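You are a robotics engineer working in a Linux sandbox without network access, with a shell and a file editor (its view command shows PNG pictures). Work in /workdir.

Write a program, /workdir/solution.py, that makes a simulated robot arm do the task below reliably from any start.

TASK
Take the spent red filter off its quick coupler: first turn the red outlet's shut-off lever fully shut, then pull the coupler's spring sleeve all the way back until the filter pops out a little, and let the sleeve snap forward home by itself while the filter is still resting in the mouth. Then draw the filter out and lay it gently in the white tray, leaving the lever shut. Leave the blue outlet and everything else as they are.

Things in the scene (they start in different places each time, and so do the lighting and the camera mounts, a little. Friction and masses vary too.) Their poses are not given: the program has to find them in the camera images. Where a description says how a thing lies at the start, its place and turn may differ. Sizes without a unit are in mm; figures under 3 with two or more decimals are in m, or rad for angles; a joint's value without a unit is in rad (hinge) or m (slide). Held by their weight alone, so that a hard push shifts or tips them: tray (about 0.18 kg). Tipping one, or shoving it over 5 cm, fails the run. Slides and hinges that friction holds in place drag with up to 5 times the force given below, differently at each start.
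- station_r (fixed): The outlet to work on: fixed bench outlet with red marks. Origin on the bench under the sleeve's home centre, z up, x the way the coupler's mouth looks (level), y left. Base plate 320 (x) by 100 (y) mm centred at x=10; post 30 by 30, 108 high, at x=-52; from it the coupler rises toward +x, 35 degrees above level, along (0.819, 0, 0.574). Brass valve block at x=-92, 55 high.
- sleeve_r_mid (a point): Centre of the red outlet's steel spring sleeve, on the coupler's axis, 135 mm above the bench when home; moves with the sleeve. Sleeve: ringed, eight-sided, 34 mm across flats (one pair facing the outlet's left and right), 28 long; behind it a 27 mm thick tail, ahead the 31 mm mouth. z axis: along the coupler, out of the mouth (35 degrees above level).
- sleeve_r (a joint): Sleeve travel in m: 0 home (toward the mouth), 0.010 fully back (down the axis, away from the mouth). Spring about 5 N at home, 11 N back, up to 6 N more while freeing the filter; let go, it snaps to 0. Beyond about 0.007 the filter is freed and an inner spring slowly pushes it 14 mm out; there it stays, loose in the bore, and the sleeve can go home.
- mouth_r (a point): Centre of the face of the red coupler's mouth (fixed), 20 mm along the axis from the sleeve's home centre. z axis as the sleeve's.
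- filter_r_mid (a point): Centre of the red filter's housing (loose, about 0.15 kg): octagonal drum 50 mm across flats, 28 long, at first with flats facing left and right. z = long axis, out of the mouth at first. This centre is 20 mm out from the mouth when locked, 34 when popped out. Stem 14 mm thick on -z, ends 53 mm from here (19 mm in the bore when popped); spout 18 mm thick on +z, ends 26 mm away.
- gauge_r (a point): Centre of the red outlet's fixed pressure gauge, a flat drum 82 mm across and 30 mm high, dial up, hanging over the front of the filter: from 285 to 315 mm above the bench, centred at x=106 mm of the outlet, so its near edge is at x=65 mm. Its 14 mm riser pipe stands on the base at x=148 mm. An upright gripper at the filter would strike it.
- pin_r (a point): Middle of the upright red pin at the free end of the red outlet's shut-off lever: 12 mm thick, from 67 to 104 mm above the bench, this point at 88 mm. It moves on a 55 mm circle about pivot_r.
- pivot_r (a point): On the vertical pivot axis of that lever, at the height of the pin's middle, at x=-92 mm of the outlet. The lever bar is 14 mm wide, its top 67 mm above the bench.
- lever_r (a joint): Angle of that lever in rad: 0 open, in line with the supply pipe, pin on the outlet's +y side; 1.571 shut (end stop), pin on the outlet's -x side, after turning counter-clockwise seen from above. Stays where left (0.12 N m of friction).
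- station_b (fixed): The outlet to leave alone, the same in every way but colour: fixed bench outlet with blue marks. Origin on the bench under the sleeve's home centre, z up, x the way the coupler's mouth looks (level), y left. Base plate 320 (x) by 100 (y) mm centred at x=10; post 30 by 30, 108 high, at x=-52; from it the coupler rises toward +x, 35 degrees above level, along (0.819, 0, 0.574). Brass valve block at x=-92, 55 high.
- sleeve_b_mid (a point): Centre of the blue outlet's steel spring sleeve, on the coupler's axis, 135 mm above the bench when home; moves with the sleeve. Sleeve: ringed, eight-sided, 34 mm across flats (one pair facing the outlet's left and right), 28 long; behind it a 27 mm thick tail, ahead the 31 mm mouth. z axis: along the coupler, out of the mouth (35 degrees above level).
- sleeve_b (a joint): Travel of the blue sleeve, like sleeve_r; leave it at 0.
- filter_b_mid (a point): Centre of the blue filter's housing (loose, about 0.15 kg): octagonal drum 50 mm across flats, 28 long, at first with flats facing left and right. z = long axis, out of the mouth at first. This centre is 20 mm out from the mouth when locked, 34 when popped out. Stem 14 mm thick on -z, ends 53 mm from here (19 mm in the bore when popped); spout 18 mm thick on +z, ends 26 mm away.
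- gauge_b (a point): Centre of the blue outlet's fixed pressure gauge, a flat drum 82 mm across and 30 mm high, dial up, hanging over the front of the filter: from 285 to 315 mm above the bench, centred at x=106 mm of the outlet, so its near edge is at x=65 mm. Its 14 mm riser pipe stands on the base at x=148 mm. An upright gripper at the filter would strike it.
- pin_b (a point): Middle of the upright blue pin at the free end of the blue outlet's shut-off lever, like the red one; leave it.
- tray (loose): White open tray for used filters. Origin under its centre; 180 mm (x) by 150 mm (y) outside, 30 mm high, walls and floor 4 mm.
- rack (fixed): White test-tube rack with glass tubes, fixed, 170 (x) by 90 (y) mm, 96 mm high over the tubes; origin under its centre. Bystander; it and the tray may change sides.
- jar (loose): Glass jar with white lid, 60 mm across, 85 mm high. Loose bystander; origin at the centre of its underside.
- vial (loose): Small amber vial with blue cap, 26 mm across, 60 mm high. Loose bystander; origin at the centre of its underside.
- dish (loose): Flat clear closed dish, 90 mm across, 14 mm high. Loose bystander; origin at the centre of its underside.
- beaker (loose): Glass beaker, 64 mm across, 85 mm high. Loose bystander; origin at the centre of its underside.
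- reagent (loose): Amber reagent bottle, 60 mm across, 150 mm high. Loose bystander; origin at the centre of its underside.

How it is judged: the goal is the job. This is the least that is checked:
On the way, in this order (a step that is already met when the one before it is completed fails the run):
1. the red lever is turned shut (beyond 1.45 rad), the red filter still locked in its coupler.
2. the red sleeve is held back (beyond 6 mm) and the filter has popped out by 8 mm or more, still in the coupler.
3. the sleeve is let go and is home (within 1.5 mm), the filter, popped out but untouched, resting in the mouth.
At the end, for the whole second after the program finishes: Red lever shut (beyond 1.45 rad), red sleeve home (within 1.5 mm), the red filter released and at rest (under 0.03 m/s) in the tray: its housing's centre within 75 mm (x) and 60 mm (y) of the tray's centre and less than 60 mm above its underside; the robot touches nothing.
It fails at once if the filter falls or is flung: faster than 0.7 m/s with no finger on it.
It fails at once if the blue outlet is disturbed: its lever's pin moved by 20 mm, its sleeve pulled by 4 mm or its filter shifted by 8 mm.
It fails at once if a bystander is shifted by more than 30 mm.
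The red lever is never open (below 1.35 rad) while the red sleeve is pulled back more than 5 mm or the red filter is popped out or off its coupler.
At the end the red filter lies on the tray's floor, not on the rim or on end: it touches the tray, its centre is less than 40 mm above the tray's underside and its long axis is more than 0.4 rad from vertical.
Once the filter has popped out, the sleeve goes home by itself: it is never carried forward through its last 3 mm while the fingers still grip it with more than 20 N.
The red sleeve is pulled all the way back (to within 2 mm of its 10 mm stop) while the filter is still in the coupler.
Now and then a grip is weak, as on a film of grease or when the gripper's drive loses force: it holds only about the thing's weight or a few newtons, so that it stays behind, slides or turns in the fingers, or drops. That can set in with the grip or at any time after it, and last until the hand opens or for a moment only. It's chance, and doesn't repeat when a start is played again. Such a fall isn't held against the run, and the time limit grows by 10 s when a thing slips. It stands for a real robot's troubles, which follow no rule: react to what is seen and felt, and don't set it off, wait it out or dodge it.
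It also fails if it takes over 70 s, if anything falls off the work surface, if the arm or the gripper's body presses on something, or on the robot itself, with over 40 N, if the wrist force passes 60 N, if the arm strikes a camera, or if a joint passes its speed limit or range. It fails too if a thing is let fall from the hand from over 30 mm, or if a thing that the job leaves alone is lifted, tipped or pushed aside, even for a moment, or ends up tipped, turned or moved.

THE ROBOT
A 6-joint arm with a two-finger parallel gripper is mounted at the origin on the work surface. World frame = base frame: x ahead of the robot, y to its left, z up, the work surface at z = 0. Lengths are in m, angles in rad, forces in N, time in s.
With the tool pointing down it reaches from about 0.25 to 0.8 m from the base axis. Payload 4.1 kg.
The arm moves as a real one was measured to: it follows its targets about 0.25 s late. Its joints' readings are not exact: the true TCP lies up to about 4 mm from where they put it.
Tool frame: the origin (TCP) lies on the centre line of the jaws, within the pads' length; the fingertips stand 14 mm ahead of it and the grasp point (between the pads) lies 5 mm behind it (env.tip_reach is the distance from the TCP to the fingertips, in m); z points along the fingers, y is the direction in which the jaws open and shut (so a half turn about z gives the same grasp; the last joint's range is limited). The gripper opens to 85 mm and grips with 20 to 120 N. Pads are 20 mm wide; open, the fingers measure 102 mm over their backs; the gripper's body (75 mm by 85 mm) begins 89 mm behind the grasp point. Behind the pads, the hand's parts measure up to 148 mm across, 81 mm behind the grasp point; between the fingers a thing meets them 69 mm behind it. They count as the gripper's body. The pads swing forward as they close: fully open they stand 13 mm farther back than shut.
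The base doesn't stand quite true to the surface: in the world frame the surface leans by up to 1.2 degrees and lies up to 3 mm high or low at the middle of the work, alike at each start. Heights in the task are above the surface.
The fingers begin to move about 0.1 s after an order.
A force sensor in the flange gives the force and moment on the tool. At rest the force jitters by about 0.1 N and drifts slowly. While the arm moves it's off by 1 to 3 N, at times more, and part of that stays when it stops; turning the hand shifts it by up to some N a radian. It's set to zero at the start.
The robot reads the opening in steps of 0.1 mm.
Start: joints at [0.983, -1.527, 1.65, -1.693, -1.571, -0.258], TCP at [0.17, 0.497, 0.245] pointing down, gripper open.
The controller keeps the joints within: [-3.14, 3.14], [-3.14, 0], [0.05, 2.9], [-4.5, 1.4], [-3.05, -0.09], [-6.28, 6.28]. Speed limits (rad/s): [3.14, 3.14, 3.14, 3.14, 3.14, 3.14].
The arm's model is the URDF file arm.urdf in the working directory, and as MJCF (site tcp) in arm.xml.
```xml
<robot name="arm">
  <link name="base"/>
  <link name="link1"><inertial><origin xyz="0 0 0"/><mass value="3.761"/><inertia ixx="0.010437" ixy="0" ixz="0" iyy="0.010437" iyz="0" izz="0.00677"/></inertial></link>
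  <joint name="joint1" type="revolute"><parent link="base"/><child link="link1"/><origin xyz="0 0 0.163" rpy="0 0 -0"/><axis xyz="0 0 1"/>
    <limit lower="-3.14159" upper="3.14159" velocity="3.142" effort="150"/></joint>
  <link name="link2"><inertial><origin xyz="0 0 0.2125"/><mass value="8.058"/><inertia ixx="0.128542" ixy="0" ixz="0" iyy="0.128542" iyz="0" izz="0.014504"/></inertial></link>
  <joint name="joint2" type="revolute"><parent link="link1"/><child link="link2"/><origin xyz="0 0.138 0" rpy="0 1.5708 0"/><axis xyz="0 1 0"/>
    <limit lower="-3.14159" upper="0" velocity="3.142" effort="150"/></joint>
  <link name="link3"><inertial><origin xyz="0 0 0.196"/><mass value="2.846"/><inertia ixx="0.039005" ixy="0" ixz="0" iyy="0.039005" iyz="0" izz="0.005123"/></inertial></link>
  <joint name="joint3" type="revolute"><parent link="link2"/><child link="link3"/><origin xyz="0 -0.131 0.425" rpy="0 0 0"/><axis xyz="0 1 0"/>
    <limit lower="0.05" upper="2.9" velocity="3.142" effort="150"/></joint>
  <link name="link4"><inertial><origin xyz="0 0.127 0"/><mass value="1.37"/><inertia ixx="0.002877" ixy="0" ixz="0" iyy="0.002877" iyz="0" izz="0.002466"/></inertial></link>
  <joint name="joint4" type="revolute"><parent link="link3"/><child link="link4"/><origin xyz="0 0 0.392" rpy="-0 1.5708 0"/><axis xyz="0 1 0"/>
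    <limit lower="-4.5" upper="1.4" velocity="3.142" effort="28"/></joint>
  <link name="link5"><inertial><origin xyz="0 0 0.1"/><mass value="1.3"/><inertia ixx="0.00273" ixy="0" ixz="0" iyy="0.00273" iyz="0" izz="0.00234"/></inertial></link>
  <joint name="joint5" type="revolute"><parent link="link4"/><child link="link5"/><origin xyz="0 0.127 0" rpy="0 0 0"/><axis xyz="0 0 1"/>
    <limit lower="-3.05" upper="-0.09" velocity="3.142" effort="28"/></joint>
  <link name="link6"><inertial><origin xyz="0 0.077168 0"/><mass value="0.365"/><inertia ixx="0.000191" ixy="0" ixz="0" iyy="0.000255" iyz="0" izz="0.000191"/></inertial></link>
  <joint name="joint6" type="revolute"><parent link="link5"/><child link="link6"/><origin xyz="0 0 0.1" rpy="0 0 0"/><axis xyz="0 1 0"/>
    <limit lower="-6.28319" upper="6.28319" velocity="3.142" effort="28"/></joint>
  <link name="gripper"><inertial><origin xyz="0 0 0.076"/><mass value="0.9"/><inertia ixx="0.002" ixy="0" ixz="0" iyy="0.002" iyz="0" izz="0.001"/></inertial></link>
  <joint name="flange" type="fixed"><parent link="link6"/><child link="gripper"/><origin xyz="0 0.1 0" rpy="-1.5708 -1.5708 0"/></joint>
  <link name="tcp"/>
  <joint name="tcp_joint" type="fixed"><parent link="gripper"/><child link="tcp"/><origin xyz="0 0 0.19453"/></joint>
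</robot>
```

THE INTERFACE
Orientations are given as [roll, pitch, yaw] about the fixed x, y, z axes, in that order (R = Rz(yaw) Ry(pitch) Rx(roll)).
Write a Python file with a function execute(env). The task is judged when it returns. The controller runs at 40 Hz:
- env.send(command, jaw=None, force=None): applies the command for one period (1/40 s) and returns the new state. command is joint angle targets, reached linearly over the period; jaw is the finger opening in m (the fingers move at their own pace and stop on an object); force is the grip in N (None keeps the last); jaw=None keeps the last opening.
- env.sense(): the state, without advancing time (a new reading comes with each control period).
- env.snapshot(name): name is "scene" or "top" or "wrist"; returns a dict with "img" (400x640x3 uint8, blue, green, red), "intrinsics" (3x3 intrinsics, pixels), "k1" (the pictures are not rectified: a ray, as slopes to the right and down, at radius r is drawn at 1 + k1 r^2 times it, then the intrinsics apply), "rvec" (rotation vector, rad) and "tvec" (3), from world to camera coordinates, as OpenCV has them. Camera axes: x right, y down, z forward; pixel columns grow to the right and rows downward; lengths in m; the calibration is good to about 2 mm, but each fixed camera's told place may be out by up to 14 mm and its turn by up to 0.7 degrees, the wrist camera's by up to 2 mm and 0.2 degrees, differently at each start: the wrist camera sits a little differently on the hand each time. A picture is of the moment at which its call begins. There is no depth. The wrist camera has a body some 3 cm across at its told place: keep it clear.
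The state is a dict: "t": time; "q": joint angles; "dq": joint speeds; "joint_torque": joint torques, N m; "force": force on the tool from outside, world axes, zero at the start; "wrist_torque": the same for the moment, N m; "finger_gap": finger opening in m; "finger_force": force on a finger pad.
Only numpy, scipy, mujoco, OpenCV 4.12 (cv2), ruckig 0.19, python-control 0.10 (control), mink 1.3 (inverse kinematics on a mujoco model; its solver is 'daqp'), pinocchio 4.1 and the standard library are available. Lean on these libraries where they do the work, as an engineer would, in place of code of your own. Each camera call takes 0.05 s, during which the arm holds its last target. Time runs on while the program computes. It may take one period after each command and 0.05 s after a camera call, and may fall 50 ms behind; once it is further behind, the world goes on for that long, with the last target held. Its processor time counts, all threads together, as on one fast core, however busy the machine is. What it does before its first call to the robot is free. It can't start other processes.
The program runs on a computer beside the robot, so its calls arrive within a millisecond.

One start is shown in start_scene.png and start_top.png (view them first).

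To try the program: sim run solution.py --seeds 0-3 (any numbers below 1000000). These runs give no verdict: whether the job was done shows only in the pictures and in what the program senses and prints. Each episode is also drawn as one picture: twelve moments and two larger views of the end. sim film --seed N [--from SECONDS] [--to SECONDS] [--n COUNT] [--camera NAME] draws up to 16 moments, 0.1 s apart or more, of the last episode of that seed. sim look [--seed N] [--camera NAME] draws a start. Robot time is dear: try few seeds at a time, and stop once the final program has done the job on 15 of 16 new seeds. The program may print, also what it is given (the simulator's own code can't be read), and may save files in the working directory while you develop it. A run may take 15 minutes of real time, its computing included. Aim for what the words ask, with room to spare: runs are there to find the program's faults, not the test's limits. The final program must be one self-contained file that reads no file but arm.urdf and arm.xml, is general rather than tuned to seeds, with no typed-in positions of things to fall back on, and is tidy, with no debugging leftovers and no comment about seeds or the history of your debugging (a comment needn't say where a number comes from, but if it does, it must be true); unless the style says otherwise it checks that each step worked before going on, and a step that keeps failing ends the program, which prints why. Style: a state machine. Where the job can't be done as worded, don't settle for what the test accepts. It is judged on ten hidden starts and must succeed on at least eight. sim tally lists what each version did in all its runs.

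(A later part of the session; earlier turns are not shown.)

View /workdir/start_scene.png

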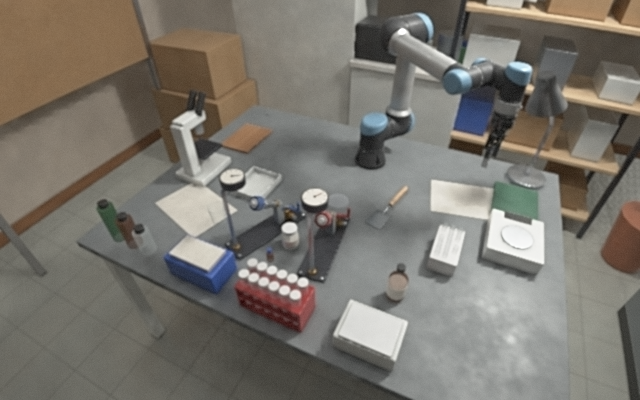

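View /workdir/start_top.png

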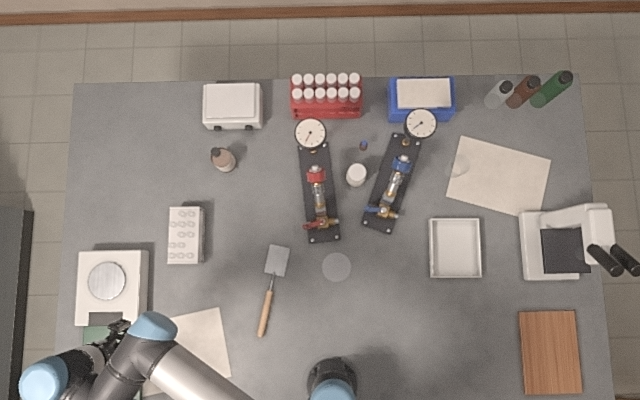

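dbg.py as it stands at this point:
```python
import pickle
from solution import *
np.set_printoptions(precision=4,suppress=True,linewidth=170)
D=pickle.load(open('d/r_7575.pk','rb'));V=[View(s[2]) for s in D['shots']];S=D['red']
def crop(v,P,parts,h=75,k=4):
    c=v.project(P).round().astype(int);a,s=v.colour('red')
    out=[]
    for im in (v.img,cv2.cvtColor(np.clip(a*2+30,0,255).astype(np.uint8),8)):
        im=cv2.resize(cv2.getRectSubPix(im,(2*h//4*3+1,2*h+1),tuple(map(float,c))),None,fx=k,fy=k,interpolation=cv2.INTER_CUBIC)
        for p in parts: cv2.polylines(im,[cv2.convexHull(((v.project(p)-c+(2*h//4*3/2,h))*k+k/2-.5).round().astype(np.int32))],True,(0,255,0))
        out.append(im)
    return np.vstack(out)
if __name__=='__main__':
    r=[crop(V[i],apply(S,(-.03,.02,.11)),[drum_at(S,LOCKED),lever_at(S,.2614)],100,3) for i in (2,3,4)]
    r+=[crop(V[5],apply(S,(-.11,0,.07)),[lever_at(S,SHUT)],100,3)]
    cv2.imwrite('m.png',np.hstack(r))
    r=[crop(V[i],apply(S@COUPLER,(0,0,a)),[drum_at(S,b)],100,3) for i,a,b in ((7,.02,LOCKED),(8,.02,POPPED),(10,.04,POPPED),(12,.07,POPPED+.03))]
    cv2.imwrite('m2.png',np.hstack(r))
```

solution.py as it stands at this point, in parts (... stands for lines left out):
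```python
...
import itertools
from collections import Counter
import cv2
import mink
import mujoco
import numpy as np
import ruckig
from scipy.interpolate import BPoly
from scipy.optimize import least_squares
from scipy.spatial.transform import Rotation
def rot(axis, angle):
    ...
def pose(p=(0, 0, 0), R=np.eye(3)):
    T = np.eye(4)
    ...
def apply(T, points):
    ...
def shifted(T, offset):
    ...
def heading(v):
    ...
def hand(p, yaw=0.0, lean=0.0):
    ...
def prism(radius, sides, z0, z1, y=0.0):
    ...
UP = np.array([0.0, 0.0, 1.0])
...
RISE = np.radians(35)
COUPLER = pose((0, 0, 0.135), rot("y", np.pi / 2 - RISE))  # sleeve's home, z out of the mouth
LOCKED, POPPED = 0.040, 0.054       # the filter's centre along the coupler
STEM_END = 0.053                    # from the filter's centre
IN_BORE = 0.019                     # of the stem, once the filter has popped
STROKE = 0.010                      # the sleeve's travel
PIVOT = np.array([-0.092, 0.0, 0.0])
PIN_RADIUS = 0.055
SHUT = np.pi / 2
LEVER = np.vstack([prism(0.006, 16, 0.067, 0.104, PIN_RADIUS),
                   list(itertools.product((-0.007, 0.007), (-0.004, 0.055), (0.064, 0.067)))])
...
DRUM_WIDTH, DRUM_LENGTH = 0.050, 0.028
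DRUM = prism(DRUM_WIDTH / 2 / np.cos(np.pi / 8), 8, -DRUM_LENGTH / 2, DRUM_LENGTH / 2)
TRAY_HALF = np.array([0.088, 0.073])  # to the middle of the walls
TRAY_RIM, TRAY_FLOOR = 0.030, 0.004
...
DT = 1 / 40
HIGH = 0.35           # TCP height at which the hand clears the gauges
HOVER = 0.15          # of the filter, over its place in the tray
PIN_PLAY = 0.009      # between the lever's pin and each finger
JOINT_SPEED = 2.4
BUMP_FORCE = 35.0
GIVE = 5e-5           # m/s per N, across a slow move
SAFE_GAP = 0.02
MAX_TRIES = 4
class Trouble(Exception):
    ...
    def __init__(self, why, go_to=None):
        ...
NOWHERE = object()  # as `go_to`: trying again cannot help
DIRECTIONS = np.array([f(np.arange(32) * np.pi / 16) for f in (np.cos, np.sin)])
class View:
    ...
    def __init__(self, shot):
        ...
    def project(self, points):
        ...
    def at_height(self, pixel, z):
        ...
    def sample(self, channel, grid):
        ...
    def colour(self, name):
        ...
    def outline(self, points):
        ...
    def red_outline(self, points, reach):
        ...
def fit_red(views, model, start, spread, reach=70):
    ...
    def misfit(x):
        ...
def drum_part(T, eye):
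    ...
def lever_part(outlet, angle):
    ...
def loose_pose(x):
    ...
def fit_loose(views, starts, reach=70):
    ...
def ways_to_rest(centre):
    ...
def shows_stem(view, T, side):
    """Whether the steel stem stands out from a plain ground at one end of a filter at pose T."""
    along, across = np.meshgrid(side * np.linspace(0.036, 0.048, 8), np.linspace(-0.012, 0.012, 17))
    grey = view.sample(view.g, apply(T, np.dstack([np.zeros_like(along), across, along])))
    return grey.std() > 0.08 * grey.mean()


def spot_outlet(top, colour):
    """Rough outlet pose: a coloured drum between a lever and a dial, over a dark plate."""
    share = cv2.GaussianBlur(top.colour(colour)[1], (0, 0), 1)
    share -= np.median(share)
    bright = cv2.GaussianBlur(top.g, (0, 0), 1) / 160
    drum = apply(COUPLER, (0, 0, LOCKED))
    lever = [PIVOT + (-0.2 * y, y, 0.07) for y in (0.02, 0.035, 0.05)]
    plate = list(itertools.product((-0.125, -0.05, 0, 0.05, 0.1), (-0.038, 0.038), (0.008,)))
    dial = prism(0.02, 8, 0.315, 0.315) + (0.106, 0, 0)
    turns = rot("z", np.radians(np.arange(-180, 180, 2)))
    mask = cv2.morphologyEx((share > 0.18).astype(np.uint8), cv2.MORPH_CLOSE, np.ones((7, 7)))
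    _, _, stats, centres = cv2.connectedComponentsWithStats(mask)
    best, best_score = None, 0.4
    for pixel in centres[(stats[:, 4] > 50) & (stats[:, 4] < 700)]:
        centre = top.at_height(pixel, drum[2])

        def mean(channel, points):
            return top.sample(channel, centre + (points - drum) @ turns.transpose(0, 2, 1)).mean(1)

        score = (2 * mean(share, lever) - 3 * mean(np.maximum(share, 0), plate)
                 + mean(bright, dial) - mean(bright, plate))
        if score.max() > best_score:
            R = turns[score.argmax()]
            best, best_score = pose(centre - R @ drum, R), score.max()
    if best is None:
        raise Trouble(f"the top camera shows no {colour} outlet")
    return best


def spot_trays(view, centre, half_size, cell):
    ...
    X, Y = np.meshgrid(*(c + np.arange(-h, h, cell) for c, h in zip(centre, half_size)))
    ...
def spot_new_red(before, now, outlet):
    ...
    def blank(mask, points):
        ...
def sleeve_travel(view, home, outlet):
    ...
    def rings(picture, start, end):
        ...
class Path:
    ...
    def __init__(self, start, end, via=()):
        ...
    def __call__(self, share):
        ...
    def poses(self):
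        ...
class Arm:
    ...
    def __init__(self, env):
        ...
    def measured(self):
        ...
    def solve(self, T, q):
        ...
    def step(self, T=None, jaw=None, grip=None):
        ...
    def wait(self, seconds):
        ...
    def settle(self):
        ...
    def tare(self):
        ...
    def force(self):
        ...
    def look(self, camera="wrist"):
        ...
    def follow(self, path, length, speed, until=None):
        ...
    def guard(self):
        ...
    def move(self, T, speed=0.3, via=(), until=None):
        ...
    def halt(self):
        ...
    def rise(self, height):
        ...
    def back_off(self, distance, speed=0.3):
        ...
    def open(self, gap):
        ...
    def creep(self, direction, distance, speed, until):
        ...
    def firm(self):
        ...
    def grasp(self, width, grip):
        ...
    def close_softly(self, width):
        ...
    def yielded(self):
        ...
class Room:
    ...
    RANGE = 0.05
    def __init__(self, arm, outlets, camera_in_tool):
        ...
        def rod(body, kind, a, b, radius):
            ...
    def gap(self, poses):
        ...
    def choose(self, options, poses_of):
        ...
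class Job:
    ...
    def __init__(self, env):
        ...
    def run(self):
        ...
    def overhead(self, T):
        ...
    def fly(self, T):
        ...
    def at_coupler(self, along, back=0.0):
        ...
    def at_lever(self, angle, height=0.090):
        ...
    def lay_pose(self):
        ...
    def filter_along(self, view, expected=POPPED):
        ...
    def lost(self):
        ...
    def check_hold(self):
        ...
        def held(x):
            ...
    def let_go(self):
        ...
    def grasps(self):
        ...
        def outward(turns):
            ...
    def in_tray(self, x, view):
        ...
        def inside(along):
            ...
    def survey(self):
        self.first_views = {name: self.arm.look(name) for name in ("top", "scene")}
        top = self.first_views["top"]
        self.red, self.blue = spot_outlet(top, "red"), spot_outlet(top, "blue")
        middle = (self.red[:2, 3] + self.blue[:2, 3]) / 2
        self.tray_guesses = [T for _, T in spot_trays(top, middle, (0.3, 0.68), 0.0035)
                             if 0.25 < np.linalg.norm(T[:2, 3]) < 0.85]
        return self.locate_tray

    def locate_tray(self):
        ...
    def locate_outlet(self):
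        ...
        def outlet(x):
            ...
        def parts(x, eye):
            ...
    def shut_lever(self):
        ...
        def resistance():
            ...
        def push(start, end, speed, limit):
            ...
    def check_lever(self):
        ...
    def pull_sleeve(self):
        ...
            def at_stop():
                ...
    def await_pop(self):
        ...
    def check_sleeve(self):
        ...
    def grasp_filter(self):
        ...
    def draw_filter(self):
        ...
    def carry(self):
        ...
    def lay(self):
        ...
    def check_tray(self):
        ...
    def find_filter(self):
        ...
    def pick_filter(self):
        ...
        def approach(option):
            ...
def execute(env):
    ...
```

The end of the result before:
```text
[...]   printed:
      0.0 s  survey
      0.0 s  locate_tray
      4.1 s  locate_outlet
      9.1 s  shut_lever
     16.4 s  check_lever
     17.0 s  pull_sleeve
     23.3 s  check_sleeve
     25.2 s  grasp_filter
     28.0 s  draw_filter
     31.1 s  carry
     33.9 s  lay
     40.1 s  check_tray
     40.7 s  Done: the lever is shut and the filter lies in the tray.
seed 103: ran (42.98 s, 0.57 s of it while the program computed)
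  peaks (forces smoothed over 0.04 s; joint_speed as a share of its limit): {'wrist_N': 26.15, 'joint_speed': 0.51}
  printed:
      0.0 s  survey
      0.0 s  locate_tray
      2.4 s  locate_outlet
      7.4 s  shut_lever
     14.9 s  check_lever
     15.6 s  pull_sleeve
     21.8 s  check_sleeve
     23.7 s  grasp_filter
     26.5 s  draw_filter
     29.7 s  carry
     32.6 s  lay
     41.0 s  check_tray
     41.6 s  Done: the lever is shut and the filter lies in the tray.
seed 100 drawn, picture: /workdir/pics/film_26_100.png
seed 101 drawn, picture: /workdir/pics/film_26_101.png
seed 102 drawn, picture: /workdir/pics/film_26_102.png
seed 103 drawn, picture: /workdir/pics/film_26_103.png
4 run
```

```bash
cd /workdir; cat > ends.py <<'E'
import sys,glob,cv2,numpy as np,os
I=[]
for s in sys.argv[1:]:
    f=max(glob.glob(f'pics/film_*_{s}.png'),key=os.path.getmtime);im=cv2.imread(f)[675:].copy()
    cv2.putText(im,s,(10,50),0,1,(0,255,0),2);I.append(cv2.resize(im,None,fx=.8,fy=.8,interpolation=cv2.INTER_AREA))
if len(I)%2:I.append(I[0]*0)
cv2.imwrite('m.png',np.vstack([np.hstack(I[i:i+2]) for i in range(0,len(I),2)]))
E
sim run solution.py --seeds 104-107 | grep -v -E ' s  (survey|locate_|check_lever|check_sleeve)'; python3 ends.py 100 101 102 103 104 105 106 107
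```

View /workdir/m.png

```text
seed 104: ran (38.89 s, 1.14 s of it while the program computed)
  peaks (forces smoothed over 0.04 s; joint_speed as a share of its limit): {'wrist_N': 24.83, 'joint_speed': 0.45}
  printed:
      7.8 s  shut_lever
     15.8 s  pull_sleeve
     23.9 s  grasp_filter
     26.7 s  draw_filter
     29.9 s  carry
     32.2 s  lay
     36.9 s  check_tray
     37.5 s  Done: the lever is shut and the filter lies in the tray.
seed 105: ran (41.93 s, 0.72 s of it while the program computed)
  peaks (forces smoothed over 0.04 s; joint_speed as a share of its limit): {'wrist_N': 26.15, 'joint_speed': 0.56}
  printed:
      9.0 s  shut_lever
     16.9 s  pull_sleeve
     24.9 s  grasp_filter
     27.7 s  draw_filter
     30.9 s  carry
     34.0 s  lay
     40.0 s  check_tray
     40.6 s  Done: the lever is shut and the filter lies in the tray.
seed 106: ran (42.31 s, 0.88 s of it while the program computed)
  peaks (forces smoothed over 0.04 s; joint_speed as a share of its limit): {'wrist_N': 28.13, 'joint_speed': 0.57}
  printed:
      8.4 s  shut_lever
     16.5 s  pull_sleeve
     25.1 s  grasp_filter
             the grip is weak: gripping again
     29.3 s  draw_filter
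     32.5 s  carry
     34.5 s  lay
     40.4 s  check_tray
     41.0 s  Done: the lever is shut and the filter lies in the tray.
seed 107: ran (39.82 s, 0.77 s of it while the program computed)
  peaks (forces smoothed over 0.04 s; joint_speed as a share of its limit): {'wrist_N': 29.2, 'joint_speed': 0.57}
  printed:
      7.5 s  shut_lever
     15.6 s  pull_sleeve
     24.0 s  grasp_filter
     26.8 s  draw_filter
     29.9 s  carry
     32.8 s  lay
     37.9 s  check_tray
     38.5 s  Done: the lever is shut and the filter lies in the tray.
seed 104 drawn, picture: /workdir/pics/film_30_104.png
seed 105 drawn, picture: /workdir/pics/film_30_105.png
seed 106 drawn, picture: /workdir/pics/film_30_106.png
seed 107 drawn, picture: /workdir/pics/film_30_107.png
4 run
```

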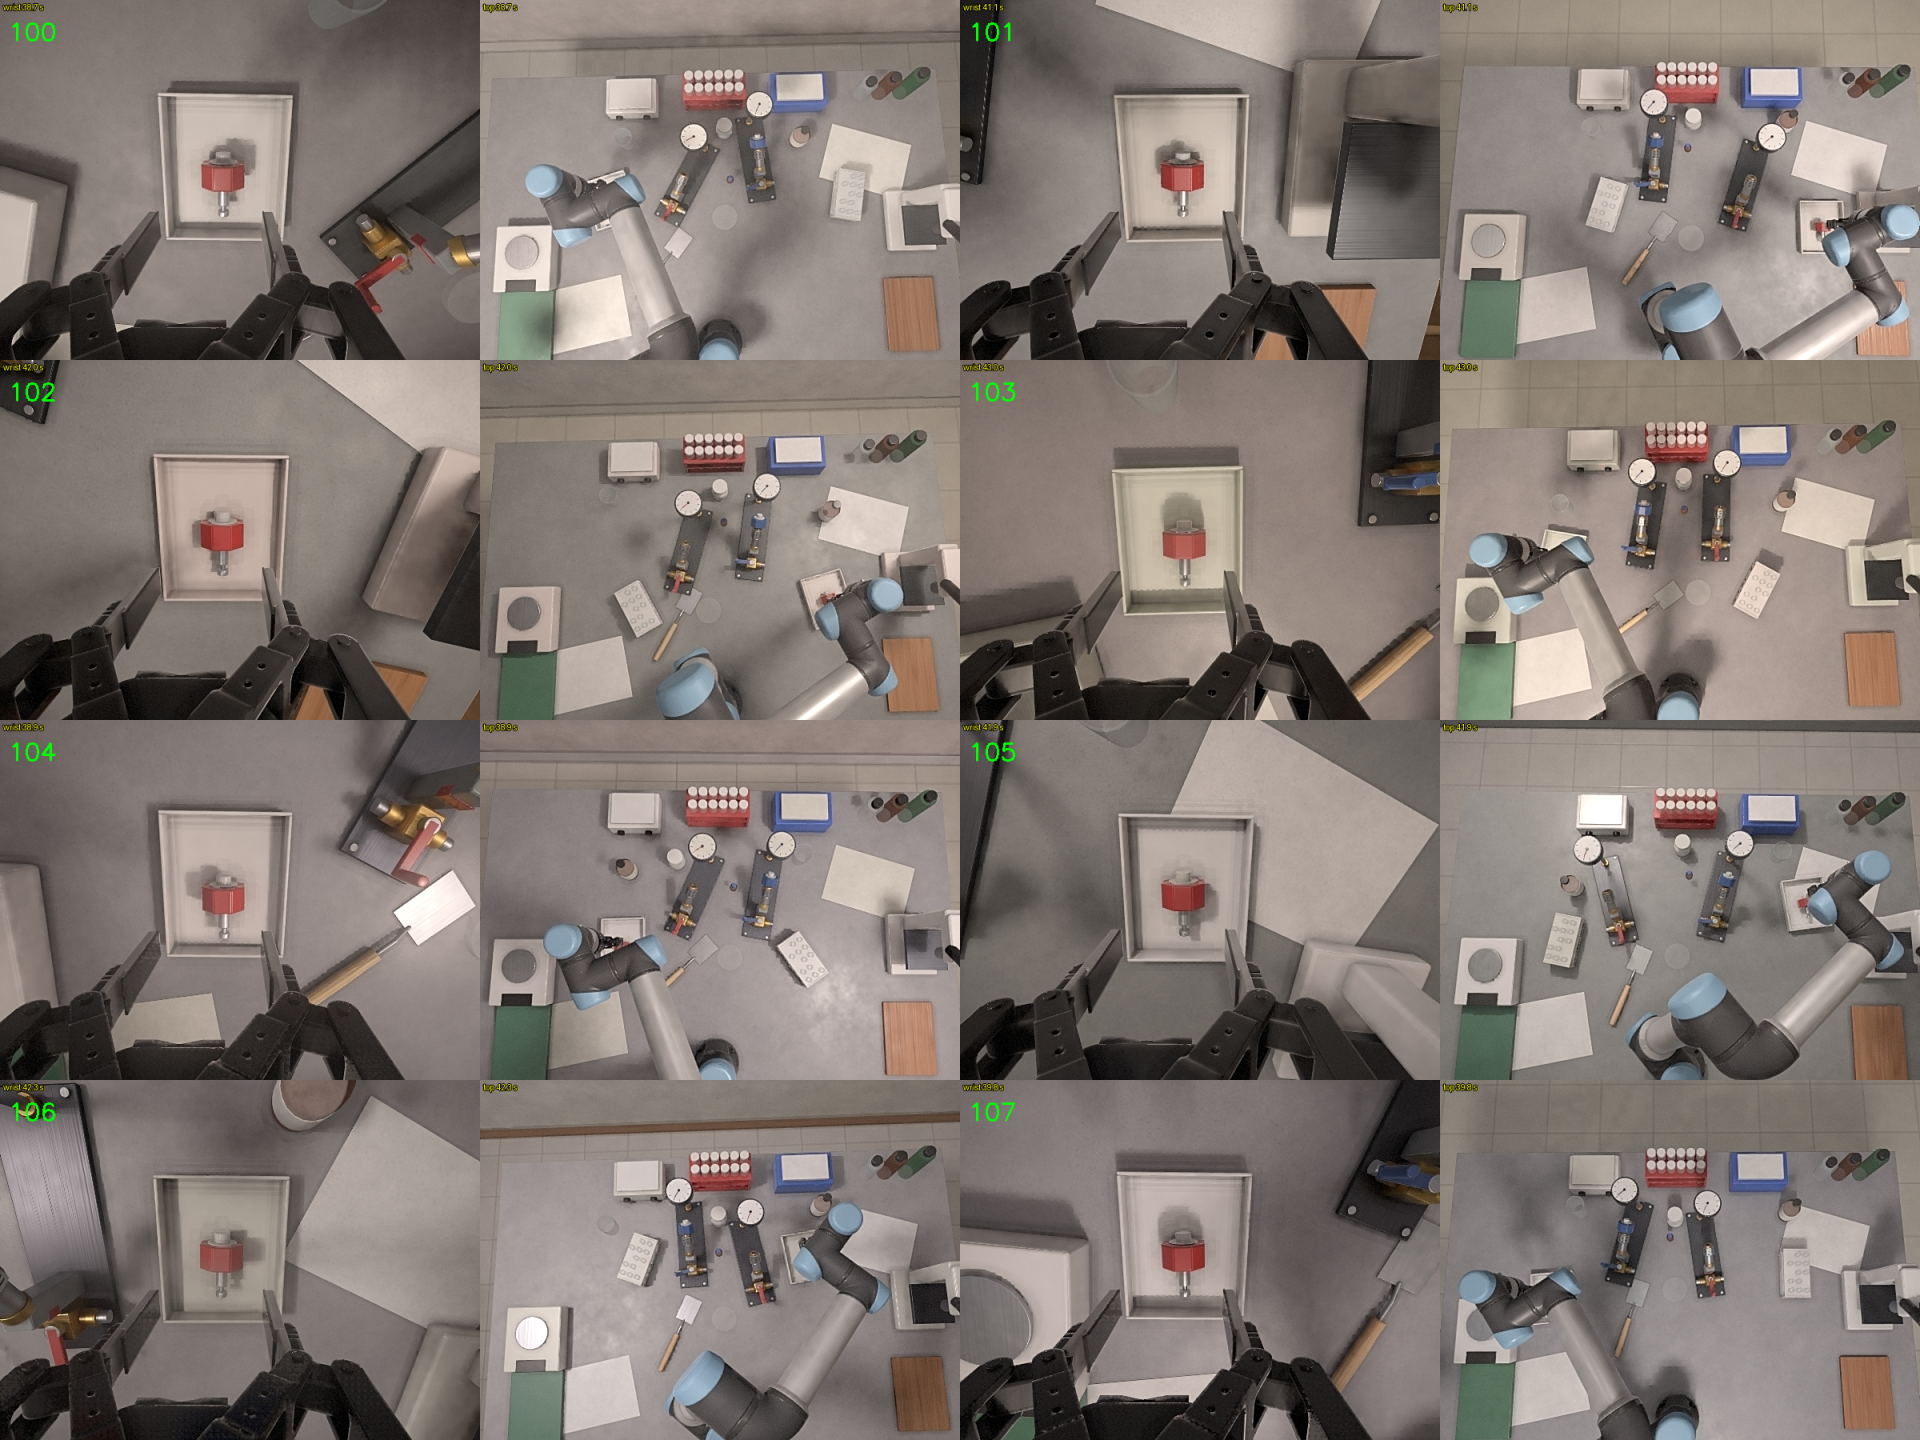

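```bash
cd /workdir; sim film --seed 101 --from 32 --to 39 --n 4 --camera scene | sed 's/picture: //' | xargs -I{} cp {} m2.png; for r in 108-111 112-115; do sim run solution.py --seeds $r | grep -v -E ' s  (survey|locate_|check_lever|check_sleeve)'; done; python3 ends.py 108 109 110 111 112 113 114 115
```

View /workdir/m2.png

View /workdir/m.png

```text
seed 108: ran (38.48 s, 0.43 s of it while the program computed)
  peaks (forces smoothed over 0.04 s; joint_speed as a share of its limit): {'wrist_N': 24.95, 'joint_speed': 0.48}
  printed:
      7.1 s  shut_lever
     15.1 s  pull_sleeve
     23.5 s  grasp_filter
     26.3 s  draw_filter
     29.4 s  carry
     31.6 s  lay
     36.5 s  check_tray
     37.1 s  Done: the lever is shut and the filter lies in the tray.
seed 109: ran (39.26 s, 0.33 s of it while the program computed)
  peaks (forces smoothed over 0.04 s; joint_speed as a share of its limit): {'wrist_N': 27.91, 'joint_speed': 0.58}
  printed:
      7.2 s  shut_lever
     15.5 s  pull_sleeve
     23.6 s  grasp_filter
     26.4 s  draw_filter
     29.5 s  carry
     32.2 s  lay
     37.3 s  check_tray
     37.9 s  Done: the lever is shut and the filter lies in the tray.
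seed 110: ran (38.91 s, 0.31 s of it while the program computed)
  peaks (forces smoothed over 0.04 s; joint_speed as a share of its limit): {'wrist_N': 26.89, 'joint_speed': 0.55}
  printed:
      6.9 s  shut_lever
     15.2 s  pull_sleeve
     23.4 s  grasp_filter
     26.2 s  draw_filter
     29.5 s  carry
     31.9 s  lay
     37.0 s  check_tray
     37.6 s  Done: the lever is shut and the filter lies in the tray.
seed 111: ran (43.96 s, 0.38 s of it while the program computed)
  peaks (forces smoothed over 0.04 s; joint_speed as a share of its limit): {'wrist_N': 26.8, 'joint_speed': 0.57}
  printed:
      8.2 s  shut_lever
     16.1 s  pull_sleeve
     24.2 s  grasp_filter
     27.0 s  draw_filter
     30.1 s  carry
     32.8 s  lay
     42.0 s  check_tray
     42.6 s  Done: the lever is shut and the filter lies in the tray.
seed 108 drawn, picture: /workdir/pics/film_34_108.png
seed 109 drawn, picture: /workdir/pics/film_34_109.png
seed 110 drawn, picture: /workdir/pics/film_34_110.png
seed 111 drawn, picture: /workdir/pics/film_34_111.png
4 run
seed 112: stopped at 5.63 s: the force at the wrist passed 60 N (5.63 s, 0.38 s of it while the program computed)
  peaks (forces smoothed over 0.04 s; joint_speed as a share of its limit): {'wrist_N': 65.21, 'joint_speed': 0.68}
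  printed:
seed 113: ran (40.81 s, 0.71 s of it while the program computed)
  peaks (forces smoothed over 0.04 s; joint_speed as a share of its limit): {'wrist_N': 26.79, 'joint_speed': 0.69}
  printed:
      8.5 s  shut_lever
     16.3 s  pull_sleeve
     24.4 s  grasp_filter
     27.1 s  draw_filter
     30.3 s  carry
     32.8 s  lay
     38.9 s  check_tray
     39.5 s  Done: the lever is shut and the filter lies in the tray.
seed 114: ran (44.43 s, 0.46 s of it while the program computed)
  peaks (forces smoothed over 0.04 s; joint_speed as a share of its limit): {'wrist_N': 29.46, 'joint_speed': 0.66}
  printed:
      8.2 s  shut_lever
     16.6 s  pull_sleeve
     25.2 s  grasp_filter
             the grip is weak: gripping again
             the grip is weak: gripping again
     30.9 s  draw_filter
     34.0 s  carry
     36.2 s  lay
     42.5 s  check_tray
     43.1 s  Done: the lever is shut and the filter lies in the tray.
seed 115: ran (40.79 s, 0.49 s of it while the program computed)
  peaks (forces smoothed over 0.04 s; joint_speed as a share of its limit): {'wrist_N': 26.28, 'joint_speed': 0.58}
  printed:
      7.9 s  shut_lever
     16.2 s  pull_sleeve
     24.7 s  grasp_filter
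     27.5 s  draw_filter
     30.6 s  carry
     32.6 s  lay
     38.8 s  check_tray
     39.4 s  Done: the lever is shut and the filter lies in the tray.
seed 112 drawn, picture: /workdir/pics/film_38_112.png
seed 113 drawn, picture: /workdir/pics/film_38_113.png
seed 114 drawn, picture: /workdir/pics/film_38_114.png
seed 115 drawn, picture: /workdir/pics/film_38_115.png
4 run
```

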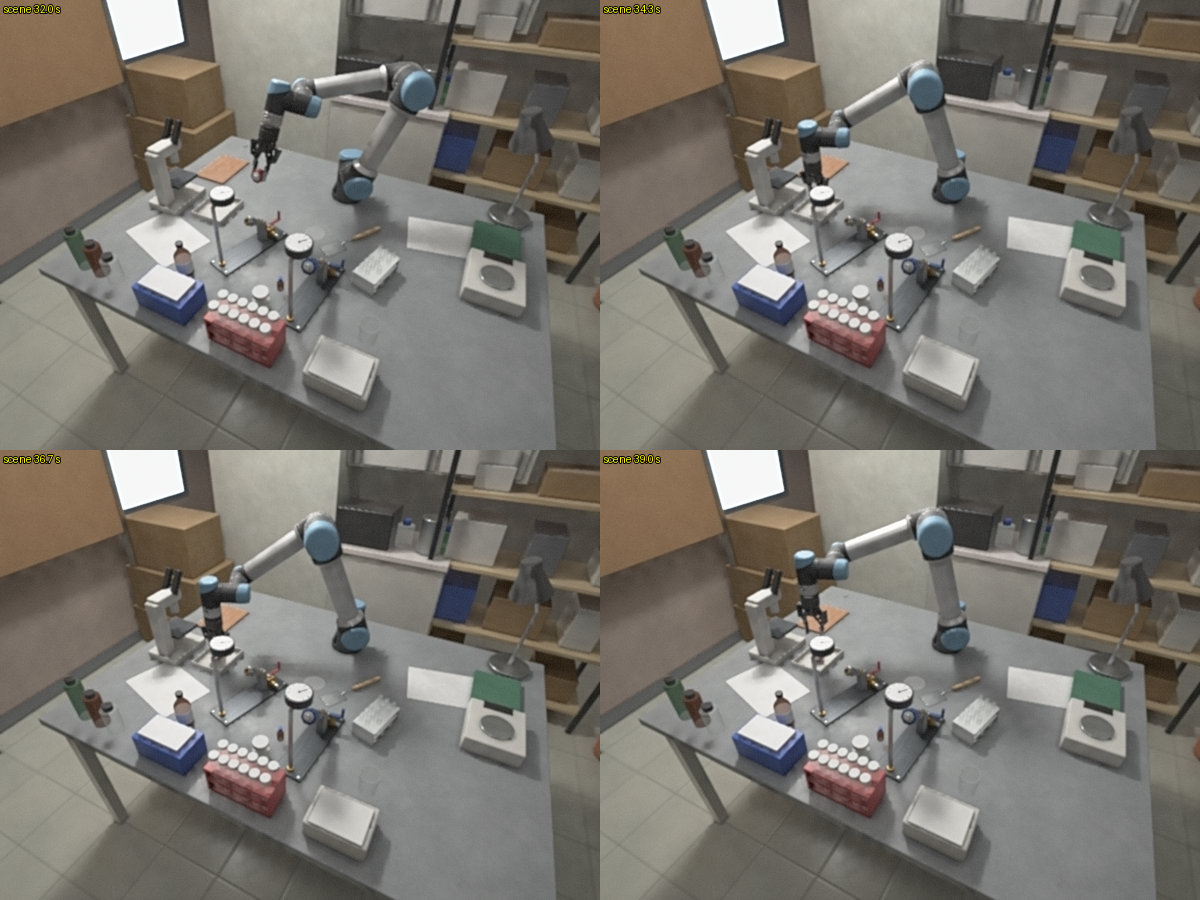

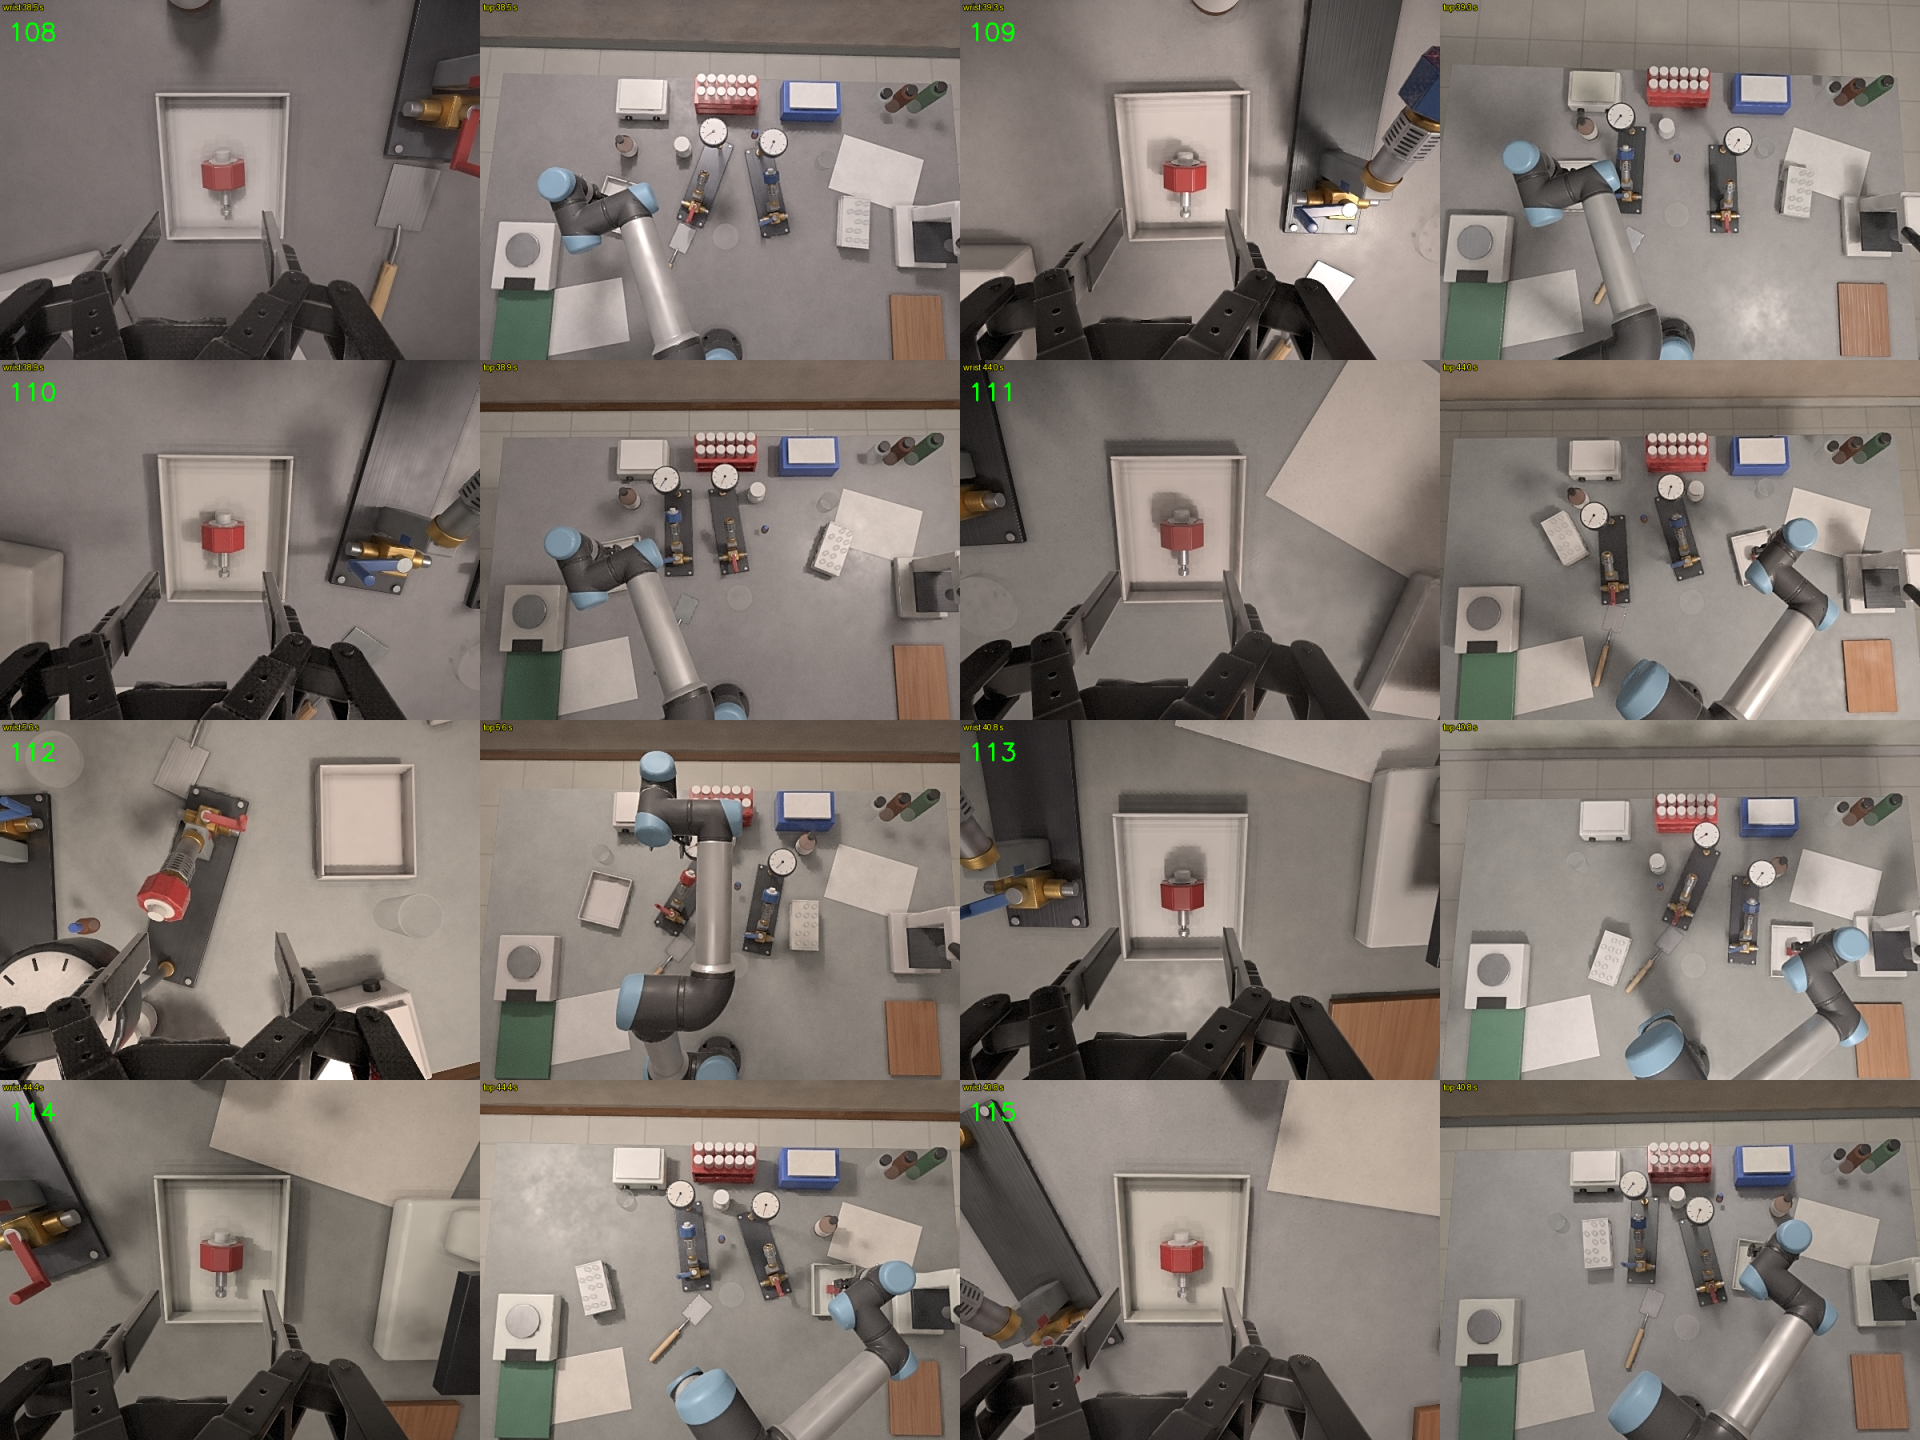

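```bash
cd /workdir; for s in 112 $(seq 300 346); do sim look --seed $s --camera top >/dev/null; done; cat > t9.py <<'E'
import pickle,glob,re,sys
import solution
from solution import *
c=pickle.load(open('d/r_7575.pk','rb'))['shots'][0][2]
src=open('solution.py').read()
src=src.replace("        if score.max() > best_score:","        LOG.append((round(float(score.max()),2),int(np.degrees(heading(turns[score.argmax()][:,0])))))\n        if score.max() > best_score:")
G={'LOG':[]};exec(src,G);ims=[]
for s in [112]+list(range(300,347)):
    im=cv2.imread(f'pics/look_{s}.png');v=View(dict(c,img=im));o=[]
    for col in ('red','blue'):
        G['LOG'].clear()
        try:T=G['spot_outlet'](v,col)
        except Exception as e: o.append(str(e));continue
        o.append(sorted(G['LOG'])[::-1][:2])
        cv2.polylines(im,[v.project(apply(T,[(-.15,.05,0),(.17,.05,0),(.21,0,0),(.17,-.05,0),(-.15,-.05,0)])).astype(np.int32)],True,(0,255,255) if col=='red' else (0,255,0))
    tr=[t for t in spot_trays(v,(.57,0),(.3,.68),.0035) if .25<np.linalg.norm(t[1][:2,3])<.85] if len(sys.argv)>1 else []
    if tr: cv2.circle(im,tuple(v.project(tr[0][1][:3,3]+.03*UP).astype(int)),6,(255,0,255),-1)
    print(s,*o,[round(t[0],3) for t in tr[:2]]);ims.append(cv2.resize(im[90:330,140:540],(320,192),interpolation=cv2.INTER_AREA))
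cv2.imwrite('m.png',np.vstack([np.hstack(ims[i:i+6]) for i in range(0,48,6)]))
cv2.imwrite('m2.png',cv2.resize(cv2.imread('pics/look_112.png')[110:310,200:440],None,fx=4,fy=4))
E
python3 t9.py
```

View /workdir/m2.png

```text
[ WARN:0@1.019] global loadsave.cpp:275 findDecoder imread_('pics/look_112.png'): can't open/read file: check file path/integrity
Traceback (most recent call last):
  File "/workdir/t9.py", line 9, in <module>
    im=cv2.imread(f'pics/look_{s}.png');v=View(dict(c,img=im));o=[]
                                          ~~~~^^^^^^^^^^^^^^^^
  File "/workdir/solution.py", line 115, in __init__
    self.b, self.g, self.r = cv2.split(shot["img"].astype(np.float32))
                                       ^^^^^^^^^^^^^^^^^^
AttributeError: 'NoneType' object has no attribute 'astype'
```

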